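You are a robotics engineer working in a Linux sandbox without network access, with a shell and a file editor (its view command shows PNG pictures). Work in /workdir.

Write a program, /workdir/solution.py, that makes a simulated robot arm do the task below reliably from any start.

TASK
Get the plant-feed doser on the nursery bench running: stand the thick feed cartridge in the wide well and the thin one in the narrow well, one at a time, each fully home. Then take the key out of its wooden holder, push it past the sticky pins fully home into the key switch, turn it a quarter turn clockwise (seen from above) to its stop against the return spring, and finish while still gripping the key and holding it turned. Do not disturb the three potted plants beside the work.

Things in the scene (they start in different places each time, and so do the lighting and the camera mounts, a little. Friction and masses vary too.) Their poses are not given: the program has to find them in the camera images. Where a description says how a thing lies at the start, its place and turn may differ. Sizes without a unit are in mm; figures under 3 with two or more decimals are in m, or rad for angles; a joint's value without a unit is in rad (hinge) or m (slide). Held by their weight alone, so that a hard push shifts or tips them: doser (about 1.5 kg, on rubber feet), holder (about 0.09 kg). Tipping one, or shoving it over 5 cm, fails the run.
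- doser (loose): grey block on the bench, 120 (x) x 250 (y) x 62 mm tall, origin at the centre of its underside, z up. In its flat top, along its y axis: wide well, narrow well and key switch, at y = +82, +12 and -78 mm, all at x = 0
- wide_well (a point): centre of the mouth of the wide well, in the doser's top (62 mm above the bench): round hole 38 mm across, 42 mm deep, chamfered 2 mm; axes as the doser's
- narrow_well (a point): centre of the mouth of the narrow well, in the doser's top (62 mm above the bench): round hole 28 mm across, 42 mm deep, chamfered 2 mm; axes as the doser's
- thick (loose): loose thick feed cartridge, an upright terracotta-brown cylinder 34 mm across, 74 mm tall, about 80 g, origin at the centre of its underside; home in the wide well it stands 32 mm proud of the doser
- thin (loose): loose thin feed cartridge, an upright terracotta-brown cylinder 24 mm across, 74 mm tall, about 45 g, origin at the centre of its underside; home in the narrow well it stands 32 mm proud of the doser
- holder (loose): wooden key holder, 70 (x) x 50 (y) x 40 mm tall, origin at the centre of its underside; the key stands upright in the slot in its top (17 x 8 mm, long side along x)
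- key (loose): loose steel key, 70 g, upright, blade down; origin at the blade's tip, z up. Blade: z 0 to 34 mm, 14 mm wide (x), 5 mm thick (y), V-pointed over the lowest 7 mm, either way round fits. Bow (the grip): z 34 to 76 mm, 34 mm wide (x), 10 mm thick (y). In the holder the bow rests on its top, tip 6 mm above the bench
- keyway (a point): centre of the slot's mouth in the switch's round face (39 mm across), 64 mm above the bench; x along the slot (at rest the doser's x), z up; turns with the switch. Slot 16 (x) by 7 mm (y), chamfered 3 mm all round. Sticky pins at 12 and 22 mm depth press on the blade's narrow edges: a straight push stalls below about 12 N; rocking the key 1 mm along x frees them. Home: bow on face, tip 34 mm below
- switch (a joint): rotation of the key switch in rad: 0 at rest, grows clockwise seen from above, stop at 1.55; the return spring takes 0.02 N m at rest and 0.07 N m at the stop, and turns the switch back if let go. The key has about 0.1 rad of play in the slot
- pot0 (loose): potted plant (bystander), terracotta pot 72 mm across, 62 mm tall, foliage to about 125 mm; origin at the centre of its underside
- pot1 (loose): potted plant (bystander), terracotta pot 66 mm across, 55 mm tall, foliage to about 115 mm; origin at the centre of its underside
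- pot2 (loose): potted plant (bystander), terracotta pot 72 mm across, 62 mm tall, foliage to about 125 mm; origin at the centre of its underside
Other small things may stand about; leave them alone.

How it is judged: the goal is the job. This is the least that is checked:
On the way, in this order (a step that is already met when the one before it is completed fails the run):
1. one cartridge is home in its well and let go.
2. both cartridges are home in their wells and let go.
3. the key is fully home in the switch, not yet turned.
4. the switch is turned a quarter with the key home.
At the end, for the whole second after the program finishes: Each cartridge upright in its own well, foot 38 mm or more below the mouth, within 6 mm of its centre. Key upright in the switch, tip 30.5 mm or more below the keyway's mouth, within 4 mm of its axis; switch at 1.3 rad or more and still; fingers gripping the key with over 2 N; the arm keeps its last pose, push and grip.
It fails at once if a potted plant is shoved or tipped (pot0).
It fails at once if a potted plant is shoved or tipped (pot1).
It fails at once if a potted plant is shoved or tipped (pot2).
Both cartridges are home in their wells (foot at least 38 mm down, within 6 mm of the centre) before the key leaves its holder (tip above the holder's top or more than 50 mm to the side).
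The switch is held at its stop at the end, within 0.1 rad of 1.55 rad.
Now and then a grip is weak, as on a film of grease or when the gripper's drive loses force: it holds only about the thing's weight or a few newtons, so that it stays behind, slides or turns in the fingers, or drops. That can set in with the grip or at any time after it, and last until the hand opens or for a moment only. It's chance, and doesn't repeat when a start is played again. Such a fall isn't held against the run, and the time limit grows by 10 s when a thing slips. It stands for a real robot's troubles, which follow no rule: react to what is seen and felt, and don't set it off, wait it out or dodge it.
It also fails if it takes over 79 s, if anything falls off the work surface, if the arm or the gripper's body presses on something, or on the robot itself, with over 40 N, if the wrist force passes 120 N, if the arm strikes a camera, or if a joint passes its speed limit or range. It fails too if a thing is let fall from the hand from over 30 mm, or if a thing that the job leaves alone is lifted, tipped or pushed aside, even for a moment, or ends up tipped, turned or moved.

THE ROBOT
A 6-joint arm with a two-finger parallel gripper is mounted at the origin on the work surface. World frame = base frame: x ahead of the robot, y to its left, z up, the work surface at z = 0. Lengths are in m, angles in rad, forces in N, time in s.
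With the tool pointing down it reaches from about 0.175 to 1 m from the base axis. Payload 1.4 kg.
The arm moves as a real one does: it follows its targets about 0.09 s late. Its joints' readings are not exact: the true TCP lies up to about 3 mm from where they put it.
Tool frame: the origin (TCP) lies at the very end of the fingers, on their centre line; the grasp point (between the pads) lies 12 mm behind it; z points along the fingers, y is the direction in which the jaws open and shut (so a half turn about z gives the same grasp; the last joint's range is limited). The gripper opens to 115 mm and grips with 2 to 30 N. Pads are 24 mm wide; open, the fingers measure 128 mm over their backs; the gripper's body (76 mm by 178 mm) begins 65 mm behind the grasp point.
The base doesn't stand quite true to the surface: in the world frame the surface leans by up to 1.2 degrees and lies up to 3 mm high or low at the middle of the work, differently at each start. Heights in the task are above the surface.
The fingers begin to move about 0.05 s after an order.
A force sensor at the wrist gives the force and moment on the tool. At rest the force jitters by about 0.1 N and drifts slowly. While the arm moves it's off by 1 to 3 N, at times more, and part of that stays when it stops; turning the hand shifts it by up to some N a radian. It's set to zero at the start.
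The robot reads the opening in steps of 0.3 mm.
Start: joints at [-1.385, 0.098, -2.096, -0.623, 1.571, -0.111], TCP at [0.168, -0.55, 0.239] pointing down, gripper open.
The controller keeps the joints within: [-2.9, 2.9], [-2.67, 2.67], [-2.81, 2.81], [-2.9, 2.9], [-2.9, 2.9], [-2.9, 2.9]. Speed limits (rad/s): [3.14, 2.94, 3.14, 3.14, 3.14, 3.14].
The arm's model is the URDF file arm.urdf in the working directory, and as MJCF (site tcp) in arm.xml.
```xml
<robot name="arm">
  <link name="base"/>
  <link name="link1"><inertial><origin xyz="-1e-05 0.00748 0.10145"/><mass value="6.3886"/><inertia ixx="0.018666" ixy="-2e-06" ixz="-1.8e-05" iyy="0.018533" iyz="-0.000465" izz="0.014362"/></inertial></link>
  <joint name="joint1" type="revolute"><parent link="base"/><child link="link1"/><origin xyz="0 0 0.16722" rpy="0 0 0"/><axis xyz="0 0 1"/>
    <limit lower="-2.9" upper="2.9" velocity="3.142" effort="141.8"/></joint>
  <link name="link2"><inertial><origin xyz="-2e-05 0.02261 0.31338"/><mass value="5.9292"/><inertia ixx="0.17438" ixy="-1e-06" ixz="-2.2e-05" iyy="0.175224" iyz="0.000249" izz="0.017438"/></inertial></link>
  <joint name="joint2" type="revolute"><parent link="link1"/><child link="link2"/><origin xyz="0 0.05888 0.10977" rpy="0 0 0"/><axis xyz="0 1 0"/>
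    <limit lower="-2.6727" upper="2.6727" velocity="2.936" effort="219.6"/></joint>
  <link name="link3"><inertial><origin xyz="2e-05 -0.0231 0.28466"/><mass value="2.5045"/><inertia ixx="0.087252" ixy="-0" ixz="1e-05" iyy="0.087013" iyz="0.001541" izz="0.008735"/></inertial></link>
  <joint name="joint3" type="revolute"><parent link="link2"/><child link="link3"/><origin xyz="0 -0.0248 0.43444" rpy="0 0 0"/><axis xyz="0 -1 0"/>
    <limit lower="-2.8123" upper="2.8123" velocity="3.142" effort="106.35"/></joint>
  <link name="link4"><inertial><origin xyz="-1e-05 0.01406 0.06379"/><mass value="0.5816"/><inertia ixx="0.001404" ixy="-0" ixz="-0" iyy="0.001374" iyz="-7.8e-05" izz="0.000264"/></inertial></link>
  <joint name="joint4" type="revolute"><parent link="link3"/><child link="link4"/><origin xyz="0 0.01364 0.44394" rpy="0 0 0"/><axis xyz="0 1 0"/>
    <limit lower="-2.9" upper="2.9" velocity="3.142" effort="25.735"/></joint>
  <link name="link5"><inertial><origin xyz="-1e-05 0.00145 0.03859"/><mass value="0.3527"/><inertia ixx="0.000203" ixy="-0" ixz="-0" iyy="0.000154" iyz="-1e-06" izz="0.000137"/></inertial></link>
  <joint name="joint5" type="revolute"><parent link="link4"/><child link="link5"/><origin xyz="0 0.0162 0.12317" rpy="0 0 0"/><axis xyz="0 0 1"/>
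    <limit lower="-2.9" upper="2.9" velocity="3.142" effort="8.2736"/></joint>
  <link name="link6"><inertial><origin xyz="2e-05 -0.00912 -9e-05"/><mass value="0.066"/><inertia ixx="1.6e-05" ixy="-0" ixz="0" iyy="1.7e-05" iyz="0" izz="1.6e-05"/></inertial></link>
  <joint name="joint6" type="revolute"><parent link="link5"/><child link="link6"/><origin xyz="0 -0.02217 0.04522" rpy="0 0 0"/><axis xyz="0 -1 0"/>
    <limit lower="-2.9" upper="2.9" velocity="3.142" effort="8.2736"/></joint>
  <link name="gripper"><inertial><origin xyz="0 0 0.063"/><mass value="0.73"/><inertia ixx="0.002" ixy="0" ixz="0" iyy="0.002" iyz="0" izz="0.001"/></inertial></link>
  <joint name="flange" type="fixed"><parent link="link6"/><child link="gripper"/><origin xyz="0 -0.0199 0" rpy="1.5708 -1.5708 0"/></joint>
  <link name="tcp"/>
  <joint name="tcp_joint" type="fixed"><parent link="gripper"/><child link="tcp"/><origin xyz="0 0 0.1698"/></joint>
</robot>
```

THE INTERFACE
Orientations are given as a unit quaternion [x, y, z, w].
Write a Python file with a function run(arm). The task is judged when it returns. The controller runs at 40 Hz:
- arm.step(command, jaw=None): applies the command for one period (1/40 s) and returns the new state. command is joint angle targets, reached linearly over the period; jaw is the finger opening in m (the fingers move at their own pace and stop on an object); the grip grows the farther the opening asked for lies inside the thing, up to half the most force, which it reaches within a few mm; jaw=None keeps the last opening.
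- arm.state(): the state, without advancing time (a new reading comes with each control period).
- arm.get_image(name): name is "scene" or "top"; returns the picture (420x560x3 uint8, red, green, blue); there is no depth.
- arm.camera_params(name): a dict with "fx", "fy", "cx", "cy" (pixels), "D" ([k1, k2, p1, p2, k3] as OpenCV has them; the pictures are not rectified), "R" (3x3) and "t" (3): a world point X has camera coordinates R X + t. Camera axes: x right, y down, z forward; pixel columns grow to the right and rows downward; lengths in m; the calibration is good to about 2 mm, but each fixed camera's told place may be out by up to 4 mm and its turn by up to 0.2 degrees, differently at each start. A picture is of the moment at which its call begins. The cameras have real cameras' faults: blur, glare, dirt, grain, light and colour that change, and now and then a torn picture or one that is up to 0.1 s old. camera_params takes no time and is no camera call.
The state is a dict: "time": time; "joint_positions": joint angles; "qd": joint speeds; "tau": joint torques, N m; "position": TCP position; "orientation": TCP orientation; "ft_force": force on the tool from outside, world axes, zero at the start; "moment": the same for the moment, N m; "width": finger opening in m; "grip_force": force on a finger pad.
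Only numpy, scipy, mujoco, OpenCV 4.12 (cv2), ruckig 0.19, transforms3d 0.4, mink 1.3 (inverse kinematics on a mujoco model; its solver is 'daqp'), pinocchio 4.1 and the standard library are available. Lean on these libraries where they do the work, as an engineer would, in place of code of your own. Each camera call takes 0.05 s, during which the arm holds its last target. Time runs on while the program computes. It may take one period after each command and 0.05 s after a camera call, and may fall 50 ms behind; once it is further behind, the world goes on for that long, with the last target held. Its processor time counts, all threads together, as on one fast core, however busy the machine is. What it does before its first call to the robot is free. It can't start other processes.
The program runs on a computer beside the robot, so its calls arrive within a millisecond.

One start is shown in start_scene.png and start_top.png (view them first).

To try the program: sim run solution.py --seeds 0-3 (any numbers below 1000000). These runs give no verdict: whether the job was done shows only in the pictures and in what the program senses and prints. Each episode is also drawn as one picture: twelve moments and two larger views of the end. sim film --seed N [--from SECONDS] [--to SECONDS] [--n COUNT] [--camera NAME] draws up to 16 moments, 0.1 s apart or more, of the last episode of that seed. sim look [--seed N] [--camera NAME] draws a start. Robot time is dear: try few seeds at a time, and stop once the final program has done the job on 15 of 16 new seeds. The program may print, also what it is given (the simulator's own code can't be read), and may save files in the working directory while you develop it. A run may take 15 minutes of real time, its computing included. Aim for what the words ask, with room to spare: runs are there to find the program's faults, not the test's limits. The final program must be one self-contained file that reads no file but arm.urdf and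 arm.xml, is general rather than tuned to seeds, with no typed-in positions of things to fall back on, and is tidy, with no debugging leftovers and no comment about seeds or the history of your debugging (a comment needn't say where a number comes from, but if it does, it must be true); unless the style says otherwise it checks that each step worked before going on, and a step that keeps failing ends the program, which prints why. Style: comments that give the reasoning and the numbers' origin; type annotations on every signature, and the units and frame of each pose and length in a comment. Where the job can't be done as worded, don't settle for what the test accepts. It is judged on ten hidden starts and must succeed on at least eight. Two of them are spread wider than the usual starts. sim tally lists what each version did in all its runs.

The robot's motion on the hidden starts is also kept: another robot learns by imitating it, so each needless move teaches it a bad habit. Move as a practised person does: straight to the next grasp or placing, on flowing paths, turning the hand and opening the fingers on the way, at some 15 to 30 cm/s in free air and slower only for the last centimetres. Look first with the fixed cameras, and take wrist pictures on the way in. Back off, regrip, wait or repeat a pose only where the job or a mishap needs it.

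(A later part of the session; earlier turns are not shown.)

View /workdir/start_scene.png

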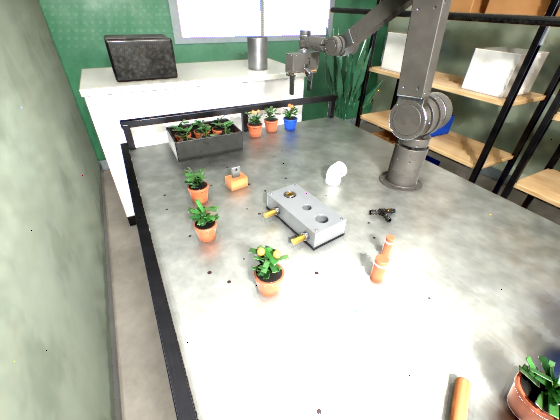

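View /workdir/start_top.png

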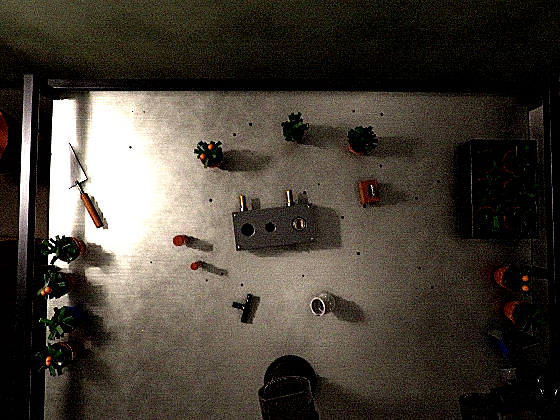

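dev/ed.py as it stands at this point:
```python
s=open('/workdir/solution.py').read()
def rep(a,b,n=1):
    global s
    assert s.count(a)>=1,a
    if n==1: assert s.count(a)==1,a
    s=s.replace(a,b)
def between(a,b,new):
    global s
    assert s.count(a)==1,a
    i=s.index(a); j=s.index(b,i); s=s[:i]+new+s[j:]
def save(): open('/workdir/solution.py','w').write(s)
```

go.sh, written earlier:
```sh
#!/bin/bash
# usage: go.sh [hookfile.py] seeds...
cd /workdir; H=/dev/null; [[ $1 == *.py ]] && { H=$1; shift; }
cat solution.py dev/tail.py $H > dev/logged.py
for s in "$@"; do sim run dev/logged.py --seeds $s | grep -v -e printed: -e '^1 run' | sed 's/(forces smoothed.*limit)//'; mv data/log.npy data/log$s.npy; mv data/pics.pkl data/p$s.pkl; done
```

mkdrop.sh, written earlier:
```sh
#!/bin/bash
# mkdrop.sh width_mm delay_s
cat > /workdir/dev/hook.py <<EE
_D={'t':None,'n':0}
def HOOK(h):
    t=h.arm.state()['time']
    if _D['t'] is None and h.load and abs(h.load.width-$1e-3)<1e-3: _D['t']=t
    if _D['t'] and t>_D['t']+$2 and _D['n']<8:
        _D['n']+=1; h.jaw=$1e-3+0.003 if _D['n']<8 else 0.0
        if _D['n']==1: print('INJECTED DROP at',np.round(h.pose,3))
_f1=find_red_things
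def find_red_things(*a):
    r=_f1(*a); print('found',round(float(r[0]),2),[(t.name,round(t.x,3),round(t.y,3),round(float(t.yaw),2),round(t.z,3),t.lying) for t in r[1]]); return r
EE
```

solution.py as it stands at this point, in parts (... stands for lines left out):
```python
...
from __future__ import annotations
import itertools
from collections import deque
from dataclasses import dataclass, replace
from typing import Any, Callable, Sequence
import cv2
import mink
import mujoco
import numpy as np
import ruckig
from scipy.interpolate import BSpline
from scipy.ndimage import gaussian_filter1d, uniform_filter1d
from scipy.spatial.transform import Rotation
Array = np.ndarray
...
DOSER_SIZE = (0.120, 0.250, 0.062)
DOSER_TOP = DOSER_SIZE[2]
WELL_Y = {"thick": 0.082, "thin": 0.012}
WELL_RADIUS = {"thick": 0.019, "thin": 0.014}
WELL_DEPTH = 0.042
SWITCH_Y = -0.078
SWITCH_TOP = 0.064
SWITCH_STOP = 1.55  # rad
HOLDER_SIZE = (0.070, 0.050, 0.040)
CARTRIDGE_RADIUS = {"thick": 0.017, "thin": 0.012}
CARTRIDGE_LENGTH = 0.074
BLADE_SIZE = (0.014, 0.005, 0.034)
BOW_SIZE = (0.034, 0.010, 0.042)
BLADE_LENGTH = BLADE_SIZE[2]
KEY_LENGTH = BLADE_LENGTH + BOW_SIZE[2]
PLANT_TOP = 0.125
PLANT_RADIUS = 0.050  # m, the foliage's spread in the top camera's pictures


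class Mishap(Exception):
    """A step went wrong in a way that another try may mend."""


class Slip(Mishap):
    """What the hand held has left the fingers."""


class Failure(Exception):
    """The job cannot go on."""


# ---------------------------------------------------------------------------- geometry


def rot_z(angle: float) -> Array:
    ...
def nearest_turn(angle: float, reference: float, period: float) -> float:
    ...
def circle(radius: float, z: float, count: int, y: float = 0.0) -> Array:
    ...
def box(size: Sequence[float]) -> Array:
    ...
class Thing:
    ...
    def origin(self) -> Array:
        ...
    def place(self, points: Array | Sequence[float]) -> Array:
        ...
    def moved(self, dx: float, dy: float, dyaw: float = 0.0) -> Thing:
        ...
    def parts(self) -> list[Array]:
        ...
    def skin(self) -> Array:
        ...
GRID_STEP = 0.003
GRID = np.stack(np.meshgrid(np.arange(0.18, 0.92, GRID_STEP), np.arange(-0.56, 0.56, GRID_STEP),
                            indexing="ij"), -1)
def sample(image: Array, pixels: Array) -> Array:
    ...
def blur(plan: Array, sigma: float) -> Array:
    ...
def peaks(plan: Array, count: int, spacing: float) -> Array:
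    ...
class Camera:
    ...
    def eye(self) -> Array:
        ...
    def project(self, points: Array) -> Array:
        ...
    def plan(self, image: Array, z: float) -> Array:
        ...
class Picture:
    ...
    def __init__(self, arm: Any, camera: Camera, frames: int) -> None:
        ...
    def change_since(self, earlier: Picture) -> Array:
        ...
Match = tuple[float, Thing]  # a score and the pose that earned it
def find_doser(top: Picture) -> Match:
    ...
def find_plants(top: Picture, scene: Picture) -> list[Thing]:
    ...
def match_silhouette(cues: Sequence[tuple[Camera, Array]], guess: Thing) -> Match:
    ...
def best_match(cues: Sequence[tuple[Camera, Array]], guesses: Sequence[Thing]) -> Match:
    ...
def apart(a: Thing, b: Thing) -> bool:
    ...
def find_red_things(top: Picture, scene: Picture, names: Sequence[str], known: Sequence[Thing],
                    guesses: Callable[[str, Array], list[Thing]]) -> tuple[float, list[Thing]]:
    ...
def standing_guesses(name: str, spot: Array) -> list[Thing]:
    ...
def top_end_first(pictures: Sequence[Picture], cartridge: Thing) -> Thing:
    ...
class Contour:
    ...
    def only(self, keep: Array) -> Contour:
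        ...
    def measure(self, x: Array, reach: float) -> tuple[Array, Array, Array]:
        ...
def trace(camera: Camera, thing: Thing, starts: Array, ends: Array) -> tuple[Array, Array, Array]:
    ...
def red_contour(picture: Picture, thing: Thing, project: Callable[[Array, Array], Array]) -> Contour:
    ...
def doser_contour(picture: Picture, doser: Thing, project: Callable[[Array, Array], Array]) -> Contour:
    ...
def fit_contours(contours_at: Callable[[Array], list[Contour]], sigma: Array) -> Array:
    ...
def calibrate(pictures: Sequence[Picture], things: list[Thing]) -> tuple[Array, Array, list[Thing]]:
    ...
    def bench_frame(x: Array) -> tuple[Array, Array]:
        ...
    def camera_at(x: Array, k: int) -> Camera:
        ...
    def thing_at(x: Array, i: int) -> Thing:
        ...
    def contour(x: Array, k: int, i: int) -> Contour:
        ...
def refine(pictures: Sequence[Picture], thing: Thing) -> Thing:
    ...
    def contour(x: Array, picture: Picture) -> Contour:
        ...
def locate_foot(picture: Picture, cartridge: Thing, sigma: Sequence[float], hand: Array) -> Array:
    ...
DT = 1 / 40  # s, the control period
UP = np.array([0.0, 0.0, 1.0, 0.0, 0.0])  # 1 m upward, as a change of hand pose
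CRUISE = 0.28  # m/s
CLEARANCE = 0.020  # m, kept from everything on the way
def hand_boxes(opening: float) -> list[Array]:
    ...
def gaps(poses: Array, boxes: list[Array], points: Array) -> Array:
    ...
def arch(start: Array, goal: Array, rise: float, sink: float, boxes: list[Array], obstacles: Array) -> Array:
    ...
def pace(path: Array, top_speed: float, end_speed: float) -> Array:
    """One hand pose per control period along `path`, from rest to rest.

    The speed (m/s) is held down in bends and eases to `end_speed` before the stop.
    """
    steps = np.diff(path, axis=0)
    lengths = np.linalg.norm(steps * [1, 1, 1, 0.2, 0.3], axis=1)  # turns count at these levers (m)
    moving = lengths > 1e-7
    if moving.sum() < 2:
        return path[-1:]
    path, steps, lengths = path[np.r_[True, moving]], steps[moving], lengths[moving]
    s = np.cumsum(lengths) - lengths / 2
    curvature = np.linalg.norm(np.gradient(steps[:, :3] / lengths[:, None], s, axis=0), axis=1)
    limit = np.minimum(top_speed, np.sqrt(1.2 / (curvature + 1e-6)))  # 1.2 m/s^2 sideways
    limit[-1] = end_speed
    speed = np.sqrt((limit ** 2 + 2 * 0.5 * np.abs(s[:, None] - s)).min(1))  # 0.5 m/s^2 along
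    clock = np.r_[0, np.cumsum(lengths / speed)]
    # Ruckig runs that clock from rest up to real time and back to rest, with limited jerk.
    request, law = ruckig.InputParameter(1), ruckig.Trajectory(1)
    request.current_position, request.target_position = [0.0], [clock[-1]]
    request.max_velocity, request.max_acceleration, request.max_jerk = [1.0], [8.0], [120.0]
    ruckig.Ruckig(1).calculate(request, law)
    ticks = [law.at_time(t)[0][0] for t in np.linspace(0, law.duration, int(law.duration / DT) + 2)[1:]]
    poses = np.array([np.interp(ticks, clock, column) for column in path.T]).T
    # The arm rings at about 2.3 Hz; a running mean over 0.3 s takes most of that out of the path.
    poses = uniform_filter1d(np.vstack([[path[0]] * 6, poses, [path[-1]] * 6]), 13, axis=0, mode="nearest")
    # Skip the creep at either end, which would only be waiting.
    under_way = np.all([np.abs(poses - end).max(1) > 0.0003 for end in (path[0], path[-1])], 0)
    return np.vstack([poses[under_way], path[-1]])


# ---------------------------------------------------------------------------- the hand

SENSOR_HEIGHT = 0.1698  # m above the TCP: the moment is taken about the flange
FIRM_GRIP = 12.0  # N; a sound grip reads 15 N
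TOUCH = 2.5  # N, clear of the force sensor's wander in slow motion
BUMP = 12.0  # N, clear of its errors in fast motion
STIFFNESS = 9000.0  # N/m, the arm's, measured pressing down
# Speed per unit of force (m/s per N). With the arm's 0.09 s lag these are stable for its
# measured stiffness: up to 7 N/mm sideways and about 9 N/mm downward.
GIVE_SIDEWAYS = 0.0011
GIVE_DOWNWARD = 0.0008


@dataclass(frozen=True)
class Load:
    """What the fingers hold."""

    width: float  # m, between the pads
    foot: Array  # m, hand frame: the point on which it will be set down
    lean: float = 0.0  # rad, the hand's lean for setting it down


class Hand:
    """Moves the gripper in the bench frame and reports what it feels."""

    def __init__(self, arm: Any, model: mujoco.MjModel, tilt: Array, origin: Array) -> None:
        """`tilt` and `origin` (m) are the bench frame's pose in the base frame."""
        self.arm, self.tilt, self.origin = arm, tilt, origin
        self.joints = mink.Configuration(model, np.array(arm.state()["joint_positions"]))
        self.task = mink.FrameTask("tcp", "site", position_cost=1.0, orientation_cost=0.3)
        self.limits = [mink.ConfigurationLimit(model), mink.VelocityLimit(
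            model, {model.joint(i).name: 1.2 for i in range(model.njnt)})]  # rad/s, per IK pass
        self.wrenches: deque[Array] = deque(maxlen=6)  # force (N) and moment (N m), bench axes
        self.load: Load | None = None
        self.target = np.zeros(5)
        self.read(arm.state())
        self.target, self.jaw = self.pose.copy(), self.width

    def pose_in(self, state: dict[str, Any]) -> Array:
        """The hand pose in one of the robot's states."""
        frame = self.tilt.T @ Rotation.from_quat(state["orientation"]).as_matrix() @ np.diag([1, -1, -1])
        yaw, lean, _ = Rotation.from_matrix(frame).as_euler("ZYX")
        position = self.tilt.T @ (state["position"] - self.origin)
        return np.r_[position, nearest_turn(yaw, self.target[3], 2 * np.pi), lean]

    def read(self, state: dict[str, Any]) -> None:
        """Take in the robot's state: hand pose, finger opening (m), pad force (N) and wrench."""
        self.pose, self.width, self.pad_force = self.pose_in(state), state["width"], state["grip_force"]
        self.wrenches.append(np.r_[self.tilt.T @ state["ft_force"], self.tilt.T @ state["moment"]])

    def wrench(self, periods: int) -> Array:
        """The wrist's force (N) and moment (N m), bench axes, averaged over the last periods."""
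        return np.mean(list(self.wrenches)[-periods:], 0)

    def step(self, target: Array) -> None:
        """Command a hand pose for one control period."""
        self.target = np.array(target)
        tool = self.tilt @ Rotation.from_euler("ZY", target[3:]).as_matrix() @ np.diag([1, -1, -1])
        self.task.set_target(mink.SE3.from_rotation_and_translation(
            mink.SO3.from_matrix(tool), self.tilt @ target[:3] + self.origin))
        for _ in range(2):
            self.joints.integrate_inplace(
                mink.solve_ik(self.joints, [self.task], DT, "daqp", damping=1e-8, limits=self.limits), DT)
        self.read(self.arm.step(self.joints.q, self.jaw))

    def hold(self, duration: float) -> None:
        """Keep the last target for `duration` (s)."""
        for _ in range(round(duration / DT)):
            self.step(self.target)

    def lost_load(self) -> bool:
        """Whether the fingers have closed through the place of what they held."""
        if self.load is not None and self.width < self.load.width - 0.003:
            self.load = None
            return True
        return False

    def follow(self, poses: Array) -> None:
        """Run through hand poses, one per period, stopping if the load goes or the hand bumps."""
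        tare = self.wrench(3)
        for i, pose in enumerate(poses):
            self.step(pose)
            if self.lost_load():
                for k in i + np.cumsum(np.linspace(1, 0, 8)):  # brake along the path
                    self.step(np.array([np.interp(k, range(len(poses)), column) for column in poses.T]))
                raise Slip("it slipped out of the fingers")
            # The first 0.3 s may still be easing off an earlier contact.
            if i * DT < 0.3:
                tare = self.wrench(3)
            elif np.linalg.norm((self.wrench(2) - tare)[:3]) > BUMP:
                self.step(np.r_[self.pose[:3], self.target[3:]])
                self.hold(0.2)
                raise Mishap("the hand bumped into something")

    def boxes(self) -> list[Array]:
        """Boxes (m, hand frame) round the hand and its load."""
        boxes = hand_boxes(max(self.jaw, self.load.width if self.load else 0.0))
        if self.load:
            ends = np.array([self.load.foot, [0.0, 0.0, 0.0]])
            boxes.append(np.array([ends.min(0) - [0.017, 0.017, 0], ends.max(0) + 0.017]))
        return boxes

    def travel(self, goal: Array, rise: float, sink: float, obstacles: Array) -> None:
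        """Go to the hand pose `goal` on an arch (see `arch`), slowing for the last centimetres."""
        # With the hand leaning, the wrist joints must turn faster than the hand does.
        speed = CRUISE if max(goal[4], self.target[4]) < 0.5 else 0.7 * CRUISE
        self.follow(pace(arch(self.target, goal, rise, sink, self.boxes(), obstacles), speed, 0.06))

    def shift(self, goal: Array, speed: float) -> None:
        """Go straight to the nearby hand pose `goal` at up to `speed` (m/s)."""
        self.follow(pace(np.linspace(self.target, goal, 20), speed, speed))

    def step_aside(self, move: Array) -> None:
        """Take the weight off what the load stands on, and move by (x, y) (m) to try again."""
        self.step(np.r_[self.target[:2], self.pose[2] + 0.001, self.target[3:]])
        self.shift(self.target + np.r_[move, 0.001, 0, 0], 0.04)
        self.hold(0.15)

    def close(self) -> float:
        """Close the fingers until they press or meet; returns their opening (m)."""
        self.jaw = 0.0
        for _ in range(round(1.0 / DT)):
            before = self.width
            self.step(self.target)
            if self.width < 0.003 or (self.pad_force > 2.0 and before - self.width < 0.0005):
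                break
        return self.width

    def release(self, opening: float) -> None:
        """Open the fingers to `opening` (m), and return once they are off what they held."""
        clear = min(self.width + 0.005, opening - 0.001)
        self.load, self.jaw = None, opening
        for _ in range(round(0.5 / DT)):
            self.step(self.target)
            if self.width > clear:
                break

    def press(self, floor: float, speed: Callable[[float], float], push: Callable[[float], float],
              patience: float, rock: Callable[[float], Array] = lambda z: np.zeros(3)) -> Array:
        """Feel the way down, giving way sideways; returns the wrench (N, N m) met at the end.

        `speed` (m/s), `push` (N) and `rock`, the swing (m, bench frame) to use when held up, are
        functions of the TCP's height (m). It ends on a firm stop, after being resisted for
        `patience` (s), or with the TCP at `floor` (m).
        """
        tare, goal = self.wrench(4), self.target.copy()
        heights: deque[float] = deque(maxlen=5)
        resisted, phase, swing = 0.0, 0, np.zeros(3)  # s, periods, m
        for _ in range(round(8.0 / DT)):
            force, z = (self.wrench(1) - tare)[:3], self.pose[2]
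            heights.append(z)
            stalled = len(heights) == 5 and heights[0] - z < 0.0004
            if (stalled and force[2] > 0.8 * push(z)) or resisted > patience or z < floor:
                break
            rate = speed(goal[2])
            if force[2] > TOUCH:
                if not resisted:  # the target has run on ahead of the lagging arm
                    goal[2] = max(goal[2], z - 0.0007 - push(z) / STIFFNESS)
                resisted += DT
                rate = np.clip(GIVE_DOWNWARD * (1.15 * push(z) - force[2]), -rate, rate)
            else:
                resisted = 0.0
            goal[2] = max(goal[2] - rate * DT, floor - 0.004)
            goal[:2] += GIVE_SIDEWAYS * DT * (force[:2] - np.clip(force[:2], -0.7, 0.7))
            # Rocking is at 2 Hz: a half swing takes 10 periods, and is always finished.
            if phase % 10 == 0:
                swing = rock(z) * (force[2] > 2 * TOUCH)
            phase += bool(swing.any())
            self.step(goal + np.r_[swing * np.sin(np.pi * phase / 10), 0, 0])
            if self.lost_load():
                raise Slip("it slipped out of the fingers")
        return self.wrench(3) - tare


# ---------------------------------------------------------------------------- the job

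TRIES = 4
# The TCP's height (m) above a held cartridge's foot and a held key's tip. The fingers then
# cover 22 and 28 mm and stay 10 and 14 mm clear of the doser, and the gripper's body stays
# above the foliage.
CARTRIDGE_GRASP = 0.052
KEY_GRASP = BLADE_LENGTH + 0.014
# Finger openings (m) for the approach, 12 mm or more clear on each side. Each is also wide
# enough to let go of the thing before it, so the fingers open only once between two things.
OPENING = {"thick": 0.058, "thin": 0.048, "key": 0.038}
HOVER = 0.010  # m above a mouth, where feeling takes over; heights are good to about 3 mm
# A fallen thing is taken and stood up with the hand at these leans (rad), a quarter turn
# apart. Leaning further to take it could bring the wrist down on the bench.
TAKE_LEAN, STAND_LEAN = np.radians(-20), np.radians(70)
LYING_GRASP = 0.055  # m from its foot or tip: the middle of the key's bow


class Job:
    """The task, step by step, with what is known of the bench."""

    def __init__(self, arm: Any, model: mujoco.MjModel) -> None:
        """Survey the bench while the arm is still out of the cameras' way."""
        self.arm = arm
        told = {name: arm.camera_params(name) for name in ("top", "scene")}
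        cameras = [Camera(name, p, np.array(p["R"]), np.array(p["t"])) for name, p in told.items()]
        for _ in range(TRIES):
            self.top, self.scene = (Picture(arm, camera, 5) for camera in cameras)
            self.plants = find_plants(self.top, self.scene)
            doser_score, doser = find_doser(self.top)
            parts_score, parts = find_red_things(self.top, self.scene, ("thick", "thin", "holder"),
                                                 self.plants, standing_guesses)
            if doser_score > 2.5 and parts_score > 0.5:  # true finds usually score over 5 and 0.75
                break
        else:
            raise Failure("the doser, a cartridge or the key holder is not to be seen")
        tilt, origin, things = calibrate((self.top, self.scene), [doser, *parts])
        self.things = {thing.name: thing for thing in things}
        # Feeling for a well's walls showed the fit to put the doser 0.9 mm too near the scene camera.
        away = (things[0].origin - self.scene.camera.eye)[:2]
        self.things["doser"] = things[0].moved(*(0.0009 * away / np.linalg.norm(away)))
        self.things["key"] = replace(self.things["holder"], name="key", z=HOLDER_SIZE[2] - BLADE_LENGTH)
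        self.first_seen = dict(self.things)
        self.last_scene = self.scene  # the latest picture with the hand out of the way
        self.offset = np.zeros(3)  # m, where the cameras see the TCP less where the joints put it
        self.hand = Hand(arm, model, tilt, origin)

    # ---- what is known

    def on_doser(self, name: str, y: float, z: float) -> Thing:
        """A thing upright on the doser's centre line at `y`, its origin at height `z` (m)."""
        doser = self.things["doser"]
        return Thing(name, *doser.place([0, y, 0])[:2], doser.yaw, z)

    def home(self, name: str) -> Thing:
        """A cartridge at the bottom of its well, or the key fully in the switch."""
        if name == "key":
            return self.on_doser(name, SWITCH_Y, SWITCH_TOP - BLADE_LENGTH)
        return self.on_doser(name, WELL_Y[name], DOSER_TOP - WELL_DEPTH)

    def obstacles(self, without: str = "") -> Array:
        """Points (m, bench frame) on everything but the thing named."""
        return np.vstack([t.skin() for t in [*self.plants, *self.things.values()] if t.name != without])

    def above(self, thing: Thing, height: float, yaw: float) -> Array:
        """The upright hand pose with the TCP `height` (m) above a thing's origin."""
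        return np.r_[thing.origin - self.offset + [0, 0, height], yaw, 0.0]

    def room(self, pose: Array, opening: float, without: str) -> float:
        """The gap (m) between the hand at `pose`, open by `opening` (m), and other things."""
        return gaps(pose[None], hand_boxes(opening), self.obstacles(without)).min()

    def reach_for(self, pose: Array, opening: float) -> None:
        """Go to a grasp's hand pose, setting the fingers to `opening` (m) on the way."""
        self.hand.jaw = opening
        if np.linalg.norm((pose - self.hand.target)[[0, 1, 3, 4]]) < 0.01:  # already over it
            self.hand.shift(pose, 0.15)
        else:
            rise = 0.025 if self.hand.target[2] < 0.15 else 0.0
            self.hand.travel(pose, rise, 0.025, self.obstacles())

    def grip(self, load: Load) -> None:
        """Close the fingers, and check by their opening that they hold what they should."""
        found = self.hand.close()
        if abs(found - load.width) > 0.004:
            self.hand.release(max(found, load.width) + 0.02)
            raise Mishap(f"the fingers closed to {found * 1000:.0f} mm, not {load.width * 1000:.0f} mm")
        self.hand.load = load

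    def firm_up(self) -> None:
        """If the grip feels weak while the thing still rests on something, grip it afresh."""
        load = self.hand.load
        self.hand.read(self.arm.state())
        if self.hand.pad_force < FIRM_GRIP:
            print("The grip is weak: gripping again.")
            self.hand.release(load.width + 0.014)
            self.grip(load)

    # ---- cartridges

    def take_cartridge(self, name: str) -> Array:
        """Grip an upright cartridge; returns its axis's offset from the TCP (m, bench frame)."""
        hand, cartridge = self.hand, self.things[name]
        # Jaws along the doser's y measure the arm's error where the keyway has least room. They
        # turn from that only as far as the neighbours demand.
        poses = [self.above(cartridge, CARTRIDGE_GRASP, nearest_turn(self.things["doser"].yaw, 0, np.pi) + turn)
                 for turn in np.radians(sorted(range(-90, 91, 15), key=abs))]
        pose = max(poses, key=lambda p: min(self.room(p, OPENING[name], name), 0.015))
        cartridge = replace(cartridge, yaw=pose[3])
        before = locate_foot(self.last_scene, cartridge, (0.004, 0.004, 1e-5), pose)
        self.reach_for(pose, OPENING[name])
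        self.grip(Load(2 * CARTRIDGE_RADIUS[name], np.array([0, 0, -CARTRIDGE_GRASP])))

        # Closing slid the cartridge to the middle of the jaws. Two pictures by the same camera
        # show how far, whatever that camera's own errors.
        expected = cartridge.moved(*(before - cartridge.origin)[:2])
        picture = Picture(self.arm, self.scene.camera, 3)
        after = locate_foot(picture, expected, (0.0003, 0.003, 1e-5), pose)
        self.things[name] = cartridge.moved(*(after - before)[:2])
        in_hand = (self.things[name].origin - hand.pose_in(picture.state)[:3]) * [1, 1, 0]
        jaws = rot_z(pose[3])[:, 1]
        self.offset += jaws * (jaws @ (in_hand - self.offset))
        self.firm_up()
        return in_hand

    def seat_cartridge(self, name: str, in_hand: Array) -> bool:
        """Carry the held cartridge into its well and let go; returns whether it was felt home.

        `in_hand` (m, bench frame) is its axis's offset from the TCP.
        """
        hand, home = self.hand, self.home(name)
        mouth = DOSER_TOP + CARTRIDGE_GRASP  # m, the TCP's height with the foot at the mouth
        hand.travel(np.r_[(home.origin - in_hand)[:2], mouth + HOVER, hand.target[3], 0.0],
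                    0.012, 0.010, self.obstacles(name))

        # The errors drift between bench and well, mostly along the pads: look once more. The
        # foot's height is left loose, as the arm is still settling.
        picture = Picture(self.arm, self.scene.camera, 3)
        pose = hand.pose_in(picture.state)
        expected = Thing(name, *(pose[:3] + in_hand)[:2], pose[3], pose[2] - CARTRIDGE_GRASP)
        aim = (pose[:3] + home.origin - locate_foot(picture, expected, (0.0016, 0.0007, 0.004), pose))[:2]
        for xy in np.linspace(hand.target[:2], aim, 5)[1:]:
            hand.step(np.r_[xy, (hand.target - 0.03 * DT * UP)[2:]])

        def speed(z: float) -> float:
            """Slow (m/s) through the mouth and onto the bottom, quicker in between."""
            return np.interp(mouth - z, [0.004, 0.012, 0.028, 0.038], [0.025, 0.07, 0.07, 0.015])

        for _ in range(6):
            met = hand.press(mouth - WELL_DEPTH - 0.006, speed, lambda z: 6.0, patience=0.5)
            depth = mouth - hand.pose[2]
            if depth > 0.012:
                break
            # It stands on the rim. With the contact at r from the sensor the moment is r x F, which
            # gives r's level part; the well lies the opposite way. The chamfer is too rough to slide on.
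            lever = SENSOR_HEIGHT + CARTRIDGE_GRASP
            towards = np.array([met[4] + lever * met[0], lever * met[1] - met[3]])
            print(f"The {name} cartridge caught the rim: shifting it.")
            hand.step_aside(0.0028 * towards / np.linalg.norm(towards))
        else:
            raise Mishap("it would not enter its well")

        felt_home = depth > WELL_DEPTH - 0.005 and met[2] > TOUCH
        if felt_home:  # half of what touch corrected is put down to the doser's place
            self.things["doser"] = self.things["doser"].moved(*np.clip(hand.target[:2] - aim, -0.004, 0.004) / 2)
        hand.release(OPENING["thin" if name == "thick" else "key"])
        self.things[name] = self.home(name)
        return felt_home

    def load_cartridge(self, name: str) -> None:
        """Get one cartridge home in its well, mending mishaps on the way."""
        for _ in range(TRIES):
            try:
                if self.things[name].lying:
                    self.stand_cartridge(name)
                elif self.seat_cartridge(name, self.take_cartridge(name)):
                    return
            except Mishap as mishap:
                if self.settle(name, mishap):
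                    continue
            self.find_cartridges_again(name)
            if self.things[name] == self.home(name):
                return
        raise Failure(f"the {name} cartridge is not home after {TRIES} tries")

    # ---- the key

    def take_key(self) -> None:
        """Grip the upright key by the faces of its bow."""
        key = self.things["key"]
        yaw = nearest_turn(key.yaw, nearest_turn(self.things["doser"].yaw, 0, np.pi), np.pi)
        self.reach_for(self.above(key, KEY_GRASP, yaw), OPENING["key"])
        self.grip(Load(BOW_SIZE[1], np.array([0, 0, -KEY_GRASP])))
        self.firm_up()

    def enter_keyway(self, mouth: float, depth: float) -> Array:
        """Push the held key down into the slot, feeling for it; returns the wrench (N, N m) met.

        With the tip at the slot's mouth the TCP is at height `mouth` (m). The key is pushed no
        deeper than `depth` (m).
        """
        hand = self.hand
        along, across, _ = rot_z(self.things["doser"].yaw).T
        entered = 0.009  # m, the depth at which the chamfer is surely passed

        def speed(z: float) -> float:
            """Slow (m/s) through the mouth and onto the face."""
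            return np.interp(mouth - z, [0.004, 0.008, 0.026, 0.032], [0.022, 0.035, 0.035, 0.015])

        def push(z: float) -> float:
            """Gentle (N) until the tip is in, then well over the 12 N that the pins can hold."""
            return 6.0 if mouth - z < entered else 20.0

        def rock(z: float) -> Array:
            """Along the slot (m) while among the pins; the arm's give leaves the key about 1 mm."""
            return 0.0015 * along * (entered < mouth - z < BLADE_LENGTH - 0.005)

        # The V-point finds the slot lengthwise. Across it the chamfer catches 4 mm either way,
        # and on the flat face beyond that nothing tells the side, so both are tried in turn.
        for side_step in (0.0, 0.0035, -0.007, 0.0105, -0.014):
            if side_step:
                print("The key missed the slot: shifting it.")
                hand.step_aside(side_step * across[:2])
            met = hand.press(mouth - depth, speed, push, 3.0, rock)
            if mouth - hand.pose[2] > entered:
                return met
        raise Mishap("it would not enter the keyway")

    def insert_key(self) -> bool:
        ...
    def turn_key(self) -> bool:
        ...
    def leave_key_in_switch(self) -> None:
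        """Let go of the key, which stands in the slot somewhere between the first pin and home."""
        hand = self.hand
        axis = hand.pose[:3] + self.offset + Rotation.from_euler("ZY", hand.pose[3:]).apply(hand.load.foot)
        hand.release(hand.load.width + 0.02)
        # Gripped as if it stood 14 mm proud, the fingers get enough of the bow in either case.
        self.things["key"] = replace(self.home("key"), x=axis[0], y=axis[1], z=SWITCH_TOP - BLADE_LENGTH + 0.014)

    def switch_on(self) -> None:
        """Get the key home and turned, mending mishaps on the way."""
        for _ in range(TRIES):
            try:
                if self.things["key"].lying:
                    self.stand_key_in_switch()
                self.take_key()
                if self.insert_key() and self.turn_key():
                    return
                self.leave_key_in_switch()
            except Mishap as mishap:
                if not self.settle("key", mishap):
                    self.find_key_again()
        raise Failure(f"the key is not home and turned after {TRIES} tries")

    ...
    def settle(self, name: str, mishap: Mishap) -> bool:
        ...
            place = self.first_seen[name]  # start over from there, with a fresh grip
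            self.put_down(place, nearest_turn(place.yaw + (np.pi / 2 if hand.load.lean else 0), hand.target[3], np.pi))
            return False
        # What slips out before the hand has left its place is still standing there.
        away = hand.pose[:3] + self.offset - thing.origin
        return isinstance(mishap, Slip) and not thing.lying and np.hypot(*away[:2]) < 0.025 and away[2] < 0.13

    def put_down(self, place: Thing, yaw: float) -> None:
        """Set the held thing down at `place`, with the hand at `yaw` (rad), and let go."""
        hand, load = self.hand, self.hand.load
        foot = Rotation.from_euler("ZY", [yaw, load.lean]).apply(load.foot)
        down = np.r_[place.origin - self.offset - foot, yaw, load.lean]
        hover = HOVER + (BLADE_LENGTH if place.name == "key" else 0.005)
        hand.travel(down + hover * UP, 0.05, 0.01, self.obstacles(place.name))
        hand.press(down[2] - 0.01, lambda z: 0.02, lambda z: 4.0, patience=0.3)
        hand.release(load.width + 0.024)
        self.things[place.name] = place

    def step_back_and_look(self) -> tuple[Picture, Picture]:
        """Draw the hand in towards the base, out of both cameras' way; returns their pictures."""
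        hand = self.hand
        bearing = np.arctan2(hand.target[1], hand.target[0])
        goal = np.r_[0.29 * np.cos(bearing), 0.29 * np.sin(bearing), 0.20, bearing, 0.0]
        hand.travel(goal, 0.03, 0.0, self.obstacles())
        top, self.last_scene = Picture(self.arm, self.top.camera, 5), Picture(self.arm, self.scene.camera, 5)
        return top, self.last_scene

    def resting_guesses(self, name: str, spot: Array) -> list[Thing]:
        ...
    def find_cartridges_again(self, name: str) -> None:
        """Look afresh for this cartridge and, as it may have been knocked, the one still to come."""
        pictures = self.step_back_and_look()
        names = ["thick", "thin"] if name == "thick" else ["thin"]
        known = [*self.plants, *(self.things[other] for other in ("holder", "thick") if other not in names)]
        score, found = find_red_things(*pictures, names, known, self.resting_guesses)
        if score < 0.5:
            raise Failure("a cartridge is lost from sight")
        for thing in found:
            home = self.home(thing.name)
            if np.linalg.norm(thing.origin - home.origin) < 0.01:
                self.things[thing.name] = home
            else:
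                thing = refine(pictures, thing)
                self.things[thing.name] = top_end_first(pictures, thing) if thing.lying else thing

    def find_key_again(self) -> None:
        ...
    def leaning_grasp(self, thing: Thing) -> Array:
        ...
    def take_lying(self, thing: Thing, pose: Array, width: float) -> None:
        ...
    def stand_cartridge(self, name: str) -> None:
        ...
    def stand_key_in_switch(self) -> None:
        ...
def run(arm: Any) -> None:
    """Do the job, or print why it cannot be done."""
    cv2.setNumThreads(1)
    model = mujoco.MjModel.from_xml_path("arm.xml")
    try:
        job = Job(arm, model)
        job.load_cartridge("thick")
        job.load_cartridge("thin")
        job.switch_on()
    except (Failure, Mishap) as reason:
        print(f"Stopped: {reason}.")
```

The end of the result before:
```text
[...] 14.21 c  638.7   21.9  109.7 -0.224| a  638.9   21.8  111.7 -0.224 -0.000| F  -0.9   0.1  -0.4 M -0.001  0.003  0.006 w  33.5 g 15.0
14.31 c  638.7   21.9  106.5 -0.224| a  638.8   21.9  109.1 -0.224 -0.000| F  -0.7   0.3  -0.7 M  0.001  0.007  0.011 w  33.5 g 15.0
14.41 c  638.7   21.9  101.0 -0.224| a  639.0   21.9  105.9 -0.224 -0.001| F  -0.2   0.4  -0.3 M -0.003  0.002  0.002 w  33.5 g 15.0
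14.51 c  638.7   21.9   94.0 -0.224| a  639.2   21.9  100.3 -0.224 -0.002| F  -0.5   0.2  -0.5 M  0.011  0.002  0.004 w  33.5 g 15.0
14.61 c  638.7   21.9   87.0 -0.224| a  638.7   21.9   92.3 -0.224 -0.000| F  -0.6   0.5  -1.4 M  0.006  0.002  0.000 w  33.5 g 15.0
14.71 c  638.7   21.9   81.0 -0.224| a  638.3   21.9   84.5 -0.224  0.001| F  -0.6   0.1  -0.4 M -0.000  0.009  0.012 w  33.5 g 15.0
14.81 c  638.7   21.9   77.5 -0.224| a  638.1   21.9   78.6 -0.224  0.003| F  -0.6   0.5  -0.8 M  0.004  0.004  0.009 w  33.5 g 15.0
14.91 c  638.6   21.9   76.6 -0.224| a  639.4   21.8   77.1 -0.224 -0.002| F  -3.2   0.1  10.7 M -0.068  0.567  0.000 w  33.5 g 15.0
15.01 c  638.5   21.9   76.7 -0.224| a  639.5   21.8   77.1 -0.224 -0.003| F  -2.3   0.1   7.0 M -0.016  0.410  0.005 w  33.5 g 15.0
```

```bash
cd /workdir; python - <<'E'
import sys; sys.path.insert(0,'dev')
from ed import *
rep('''class Slip(Mishap):
    """What the hand held has left the fingers."""


''','')
rep('raise Slip("it slipped out of the fingers")','raise Mishap("it slipped out of the fingers")',2)
between('    def follow(','    def boxes(','''    def just_lifted(self) -> bool:
        """Whether the hand is still close above the place where it last closed."""
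        away = self.pose - self.closed_at
        return np.hypot(*away[:2]) < 0.02 and -0.002 < away[2] < 0.08

    def follow(self, poses: Array) -> None:
        """Run through hand poses, one per period, stopping if the grip fails or the hand bumps."""
        tare = self.wrench(3)
        for i, pose in enumerate(poses):
            self.step(pose)
            # A weak grip is best mended while the load can still be set straight back.
            weak = self.load and self.pad_force < FIRM_GRIP and 0 < pose[2] - self.closed_at[2] < 0.03
            if self.lost_load() or (weak and self.just_lifted()):
                for k in i + np.cumsum(np.linspace(1, 0, 8)):  # brake along the path
                    self.step(np.array([np.interp(k, range(len(poses)), column) for column in poses.T]))
                self.lost_load()
                raise Mishap("the grip is weak" if self.load else "it slipped out of the fingers")
            if i * DT < 0.3:  # the hand may still be easing off an earlier contact
                tare = self.wrench(3)
            elif np.linalg.norm((self.wrench(2) - tare)[:3]) > BUMP:
                self.step(np.r_[self.pose[:3], self.target[3:]] + 0.002 * UP)
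                self.hold(0.25)
                # A load that has slid down the fingers just touches down early; feeling goes on from here.
                if self.load and np.hypot(*(poses[-1] - self.pose)[:2]) < 0.004:
                    return
                raise Mishap("the hand bumped into something")

''')
rep('''        self.target, self.jaw = self.pose.copy(), self.width
''','''        self.target, self.jaw = self.pose.copy(), self.width
        self.closed_at = self.target  # the hand pose at which the fingers last closed
''')
rep('''        self.jaw = 0.0
        for _ in''','''        self.jaw, self.closed_at = 0.0, self.target
        for _ in''')
between('    def firm_up(','    # ---- cartridges','')
rep('        self.firm_up()\n','',3)
rep('''        if np.linalg.norm((pose - self.hand.target)[[0, 1, 3, 4]]) < 0.01:  # already over it
''','''        if np.linalg.norm((pose - self.hand.target)[[0, 1, 3, 4]]) < 0.015:  # already over it
            self.hand.hold(max(opening - self.hand.width, 0.0) / FINGER_SPEED)
''')
rep('''FIRM_GRIP = 12.0''','''FINGER_SPEED = 0.13  # m/s, of the opening, as measured
FIRM_GRIP = 12.0''')
rep('''        self.last_scene = self.scene  # the latest picture with the hand out of the way
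''','''        self.seen_in = dict.fromkeys(CARTRIDGE_RADIUS, self.scene)  # shows a cartridge where it is now
''')
between('        cartridge = replace(cartridge, yaw=pose[3])','        jaws = rot_z','''        self.reach_for(pose, OPENING[name])
        self.grip(Load(2 * CARTRIDGE_RADIUS[name], np.array([0, 0, -CARTRIDGE_GRASP])))
        # Closing has slid the cartridge to the middle of the jaws, and along them not at all.
        picture = Picture(self.arm, self.scene.camera, 3)
        self.track(name, picture, (0.0003, 0.003))
        in_hand = (self.things[name].origin - hand.pose_in(picture.state)[:3]) * [1, 1, 0]
''')
rep('''    def take_cartridge(''','''    def track(self, name: str, picture: Picture, sigma: tuple[float, float]) -> None:
        """Update a standing cartridge's place; it may have slid by `sigma` (m) along the hand's x and y.

        Two pictures by one camera show the move well, whatever that camera's own errors.
        """
        cartridge, pose = replace(self.things[name], yaw=self.hand.target[3]), self.hand.pose
        before = locate_foot(self.seen_in[name], cartridge, (0.004, 0.004, 1e-5), pose)
        after = locate_foot(picture, cartridge.moved(*(before - cartridge.origin)[:2]), (*sigma, 1e-5), pose)
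        self.things[name], self.seen_in[name] = cartridge.moved(*(after - before)[:2]), picture

    def take_cartridge(''')
rep("0.012, 0.010, self.obstacles(name))","0.025, 0.010, self.obstacles(name))")
rep('''        felt_home = depth > WELL_DEPTH - 0.005 and met[2] > TOUCH
''','''        # This deep it can't wedge, so what stops it is the bottom, even if it has slid in the fingers.
        felt_home = depth > WELL_DEPTH - 0.011 and met[2] > TOUCH
''')
between('    def load_cartridge(','    # ---- the key','''    def try_cartridge(self, name: str, look_first: bool) -> bool:
        """One try at getting a cartridge home in its well; returns whether it is there."""
        if look_first:
            self.find_cartridges_again(name)
        while self.things[name].lying:
            self.stand_cartridge(name)
            self.find_cartridges_again(name)
        if self.things[name] != self.home(name) and not self.seat_cartridge(name, self.take_cartridge(name)):
            self.find_cartridges_again(name)
        return self.things[name] == self.home(name)

''')
rep('''        while self.things[name].lying:
            self.stand_cartridge(name)
            self.find_cartridges_again(name)
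''','''        if self.things[name].lying:
            self.stand_cartridge(name)
            self.find_cartridges_again(name)
            if self.things[name].lying:
                return False
''')
rep('''                print("The key missed the slot: shifting it.")
                hand.step_aside(side_step * across[:2])
''','''                print("The key is held up at the mouth: shifting it.")
                hand.step_aside(side_step * across[:2])
                # A key that can't be moved aside is in after all, having slid down the fingers.
                if (hand.wrench(4) - free)[:3] @ across * np.sign(side_step) < -TOUCH:
                    hand.step_aside(-side_step * across[:2])
                    return np.zeros(6)
''')
rep('''        # The V-point finds''','''        free = hand.wrench(4)
        # The V-point finds''')
between('    def switch_on(','    def put_down(','''    def try_key(self, name: str, look_first: bool) -> bool:
        """One try at getting the key home and turned; returns whether it is held so."""
        if look_first:
            self.find_key_again()
        if self.things[name].lying:
            self.stand_key_in_switch()
        self.take_key()
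        if self.insert_key() and self.turn_key():
            return True
        self.leave_key_in_switch()
        return False

    # ---- mending mishaps

    def persist(self, name: str, attempt: Callable[[str, bool], bool]) -> None:
        """Repeat the attempt on the named thing until it works, tidying up after each mishap."""
        troubled = False
        for _ in range(TRIES):
            try:
                look_first = troubled and not self.free_hand(name)
                troubled = False
                if attempt(name, look_first):
                    return
            except Mishap as mishap:
                print(f"Trouble with the {'key' if name == 'key' else name + ' cartridge'}: {mishap}.")
                troubled = True
        raise Failure(f"the {'key' if name == 'key' else name + ' cartridge'} is not in place after {TRIES} tries")

    def free_hand(self, name: str) -> bool:
        """Put back whatever is held; returns whether the thing can be gripped again from here."""
        hand, thing = self.hand, self.things[name]
        lifted_only = hand.just_lifted() and hand.target[2] > hand.closed_at[2]
        if hand.load and lifted_only:
            hand.shift(np.r_[hand.closed_at[:2], hand.target[2], hand.closed_at[3:]], 0.1)
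            hand.press(hand.closed_at[2] + 0.001, lambda z: 0.05, lambda z: 4.0, patience=0.1)
            hand.release(hand.load.width + 0.014)
        elif hand.load:
            thing = self.first_seen[name]
            self.put_down(thing, nearest_turn(thing.yaw + np.pi / 2 * bool(hand.load.lean), hand.target[3], np.pi))
            return name == "key"
        if name == "key" or thing.lying:  # too faint, or too hidden by the hand, for a glance
            return lifted_only
        picture = Picture(self.arm, self.scene.camera, 3)
        score, seen = match_silhouette([(picture.camera, picture.red)], thing)
        if score < 0.65 or np.linalg.norm(seen.origin - thing.origin) > 0.008:
            return False
        self.track(name, picture, (0.003, 0.003))
        return True

''')
rep('''        top, self.last_scene = Picture(self.arm, self.top.camera, 5), Picture(self.arm, self.scene.camera, 5)
        return top, self.last_scene
''','''        return Picture(self.arm, self.top.camera, 5), Picture(self.arm, self.scene.camera, 5)
''')
rep('''            home = self.home(thing.name)
            if np''','''            home, self.seen_in[thing.name] = self.home(thing.name), pictures[1]
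            if np''')
rep('''        job.load_cartridge("thick")
        job.load_cartridge("thin")
        job.switch_on()
    except (Failure, Mishap) as reason:''','''        job.persist("thick", job.try_cartridge)
        job.persist("thin", job.try_cartridge)
        job.persist("key", job.try_key)
    except Failure as reason:''')
rep("TRIES = 4","TRIES = 5")
save()
E
dev/mkdrop.sh 34 0.8;  dev/go.sh dev/hook.py 7
```

```text
seed 7: ran (56.07 s, 1.12 s of it while the program computed)
  peaks : {'wrist_N': 20.01, 'joint_speed': 0.42}
    [0.74] found 0.82 [('thick', 0.432, 0.376, 0.0, 0.0, False), ('thin', 0.579, 0.412, 0.0, 0.0, False), ('holder', 0.516, -0.392, 0.1, 0.0, False)]
    [6.38] INJECTED DROP at [ 0.481  0.298  0.117 -0.223 -0.003]
    [6.88] Trouble with the thick cartridge: it slipped out of the fingers.
    [9.73] found 0.94 [('thick', 0.543, 0.205, 2.09, 0.0, True), ('thin', 0.579, 0.412, 0.0, 0.0, False)]
    [12.46] press z 10.5 dxy [0. 0.] F [-0.   0.1  0.7] maxlat 0.7 maxFz 0.4
    [15.66] press z 8.6 dxy [-0.2 -0.1] F [-2.5 -1.8 11.8] maxlat 4.1 maxFz 12.1
    [19.27] found 0.94 [('thick', 0.417, 0.415, 2.36, 0.0, True), ('thin', 0.579, 0.412, 0.0, 0.0, False)]
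    [22.17] press z 10.5 dxy [0. 0.] F [ 0.1 -0.1  0.4] maxlat 0.4 maxFz 0.3
    [26.82] press z 55.1 dxy [-0.1 -0. ] F [-1.3 -0.7  7.7] maxlat 2.0 maxFz 7.5
    [31.29] found 0.94 [('thick', 0.429, 0.379, 0.0, 0.0, False), ('thin', 0.579, 0.412, 0.0, 0.0, False)]
    [37.87] press z 72.1 dxy [-0.1  0. ] F [-2.9 -0.1 10.4] maxlat 3.4 maxFz 10.5
    [45.29] press z 71.8 dxy [-0.1  0. ] F [-2.6 -0.1 11. ] maxlat 3.0 maxFz 10.4
    [52.34] press z 79.6 dxy [ 1.9 -0.1] F [-4.7  1.6 19.5] maxlat 6.0 maxFz 19.3
    [54.77] Done: the key is held at the stop (hand turned 1.78 rad, 0.29 N m).
seed 7 drawn, picture: /workdir/pics/film_36_7.png
```

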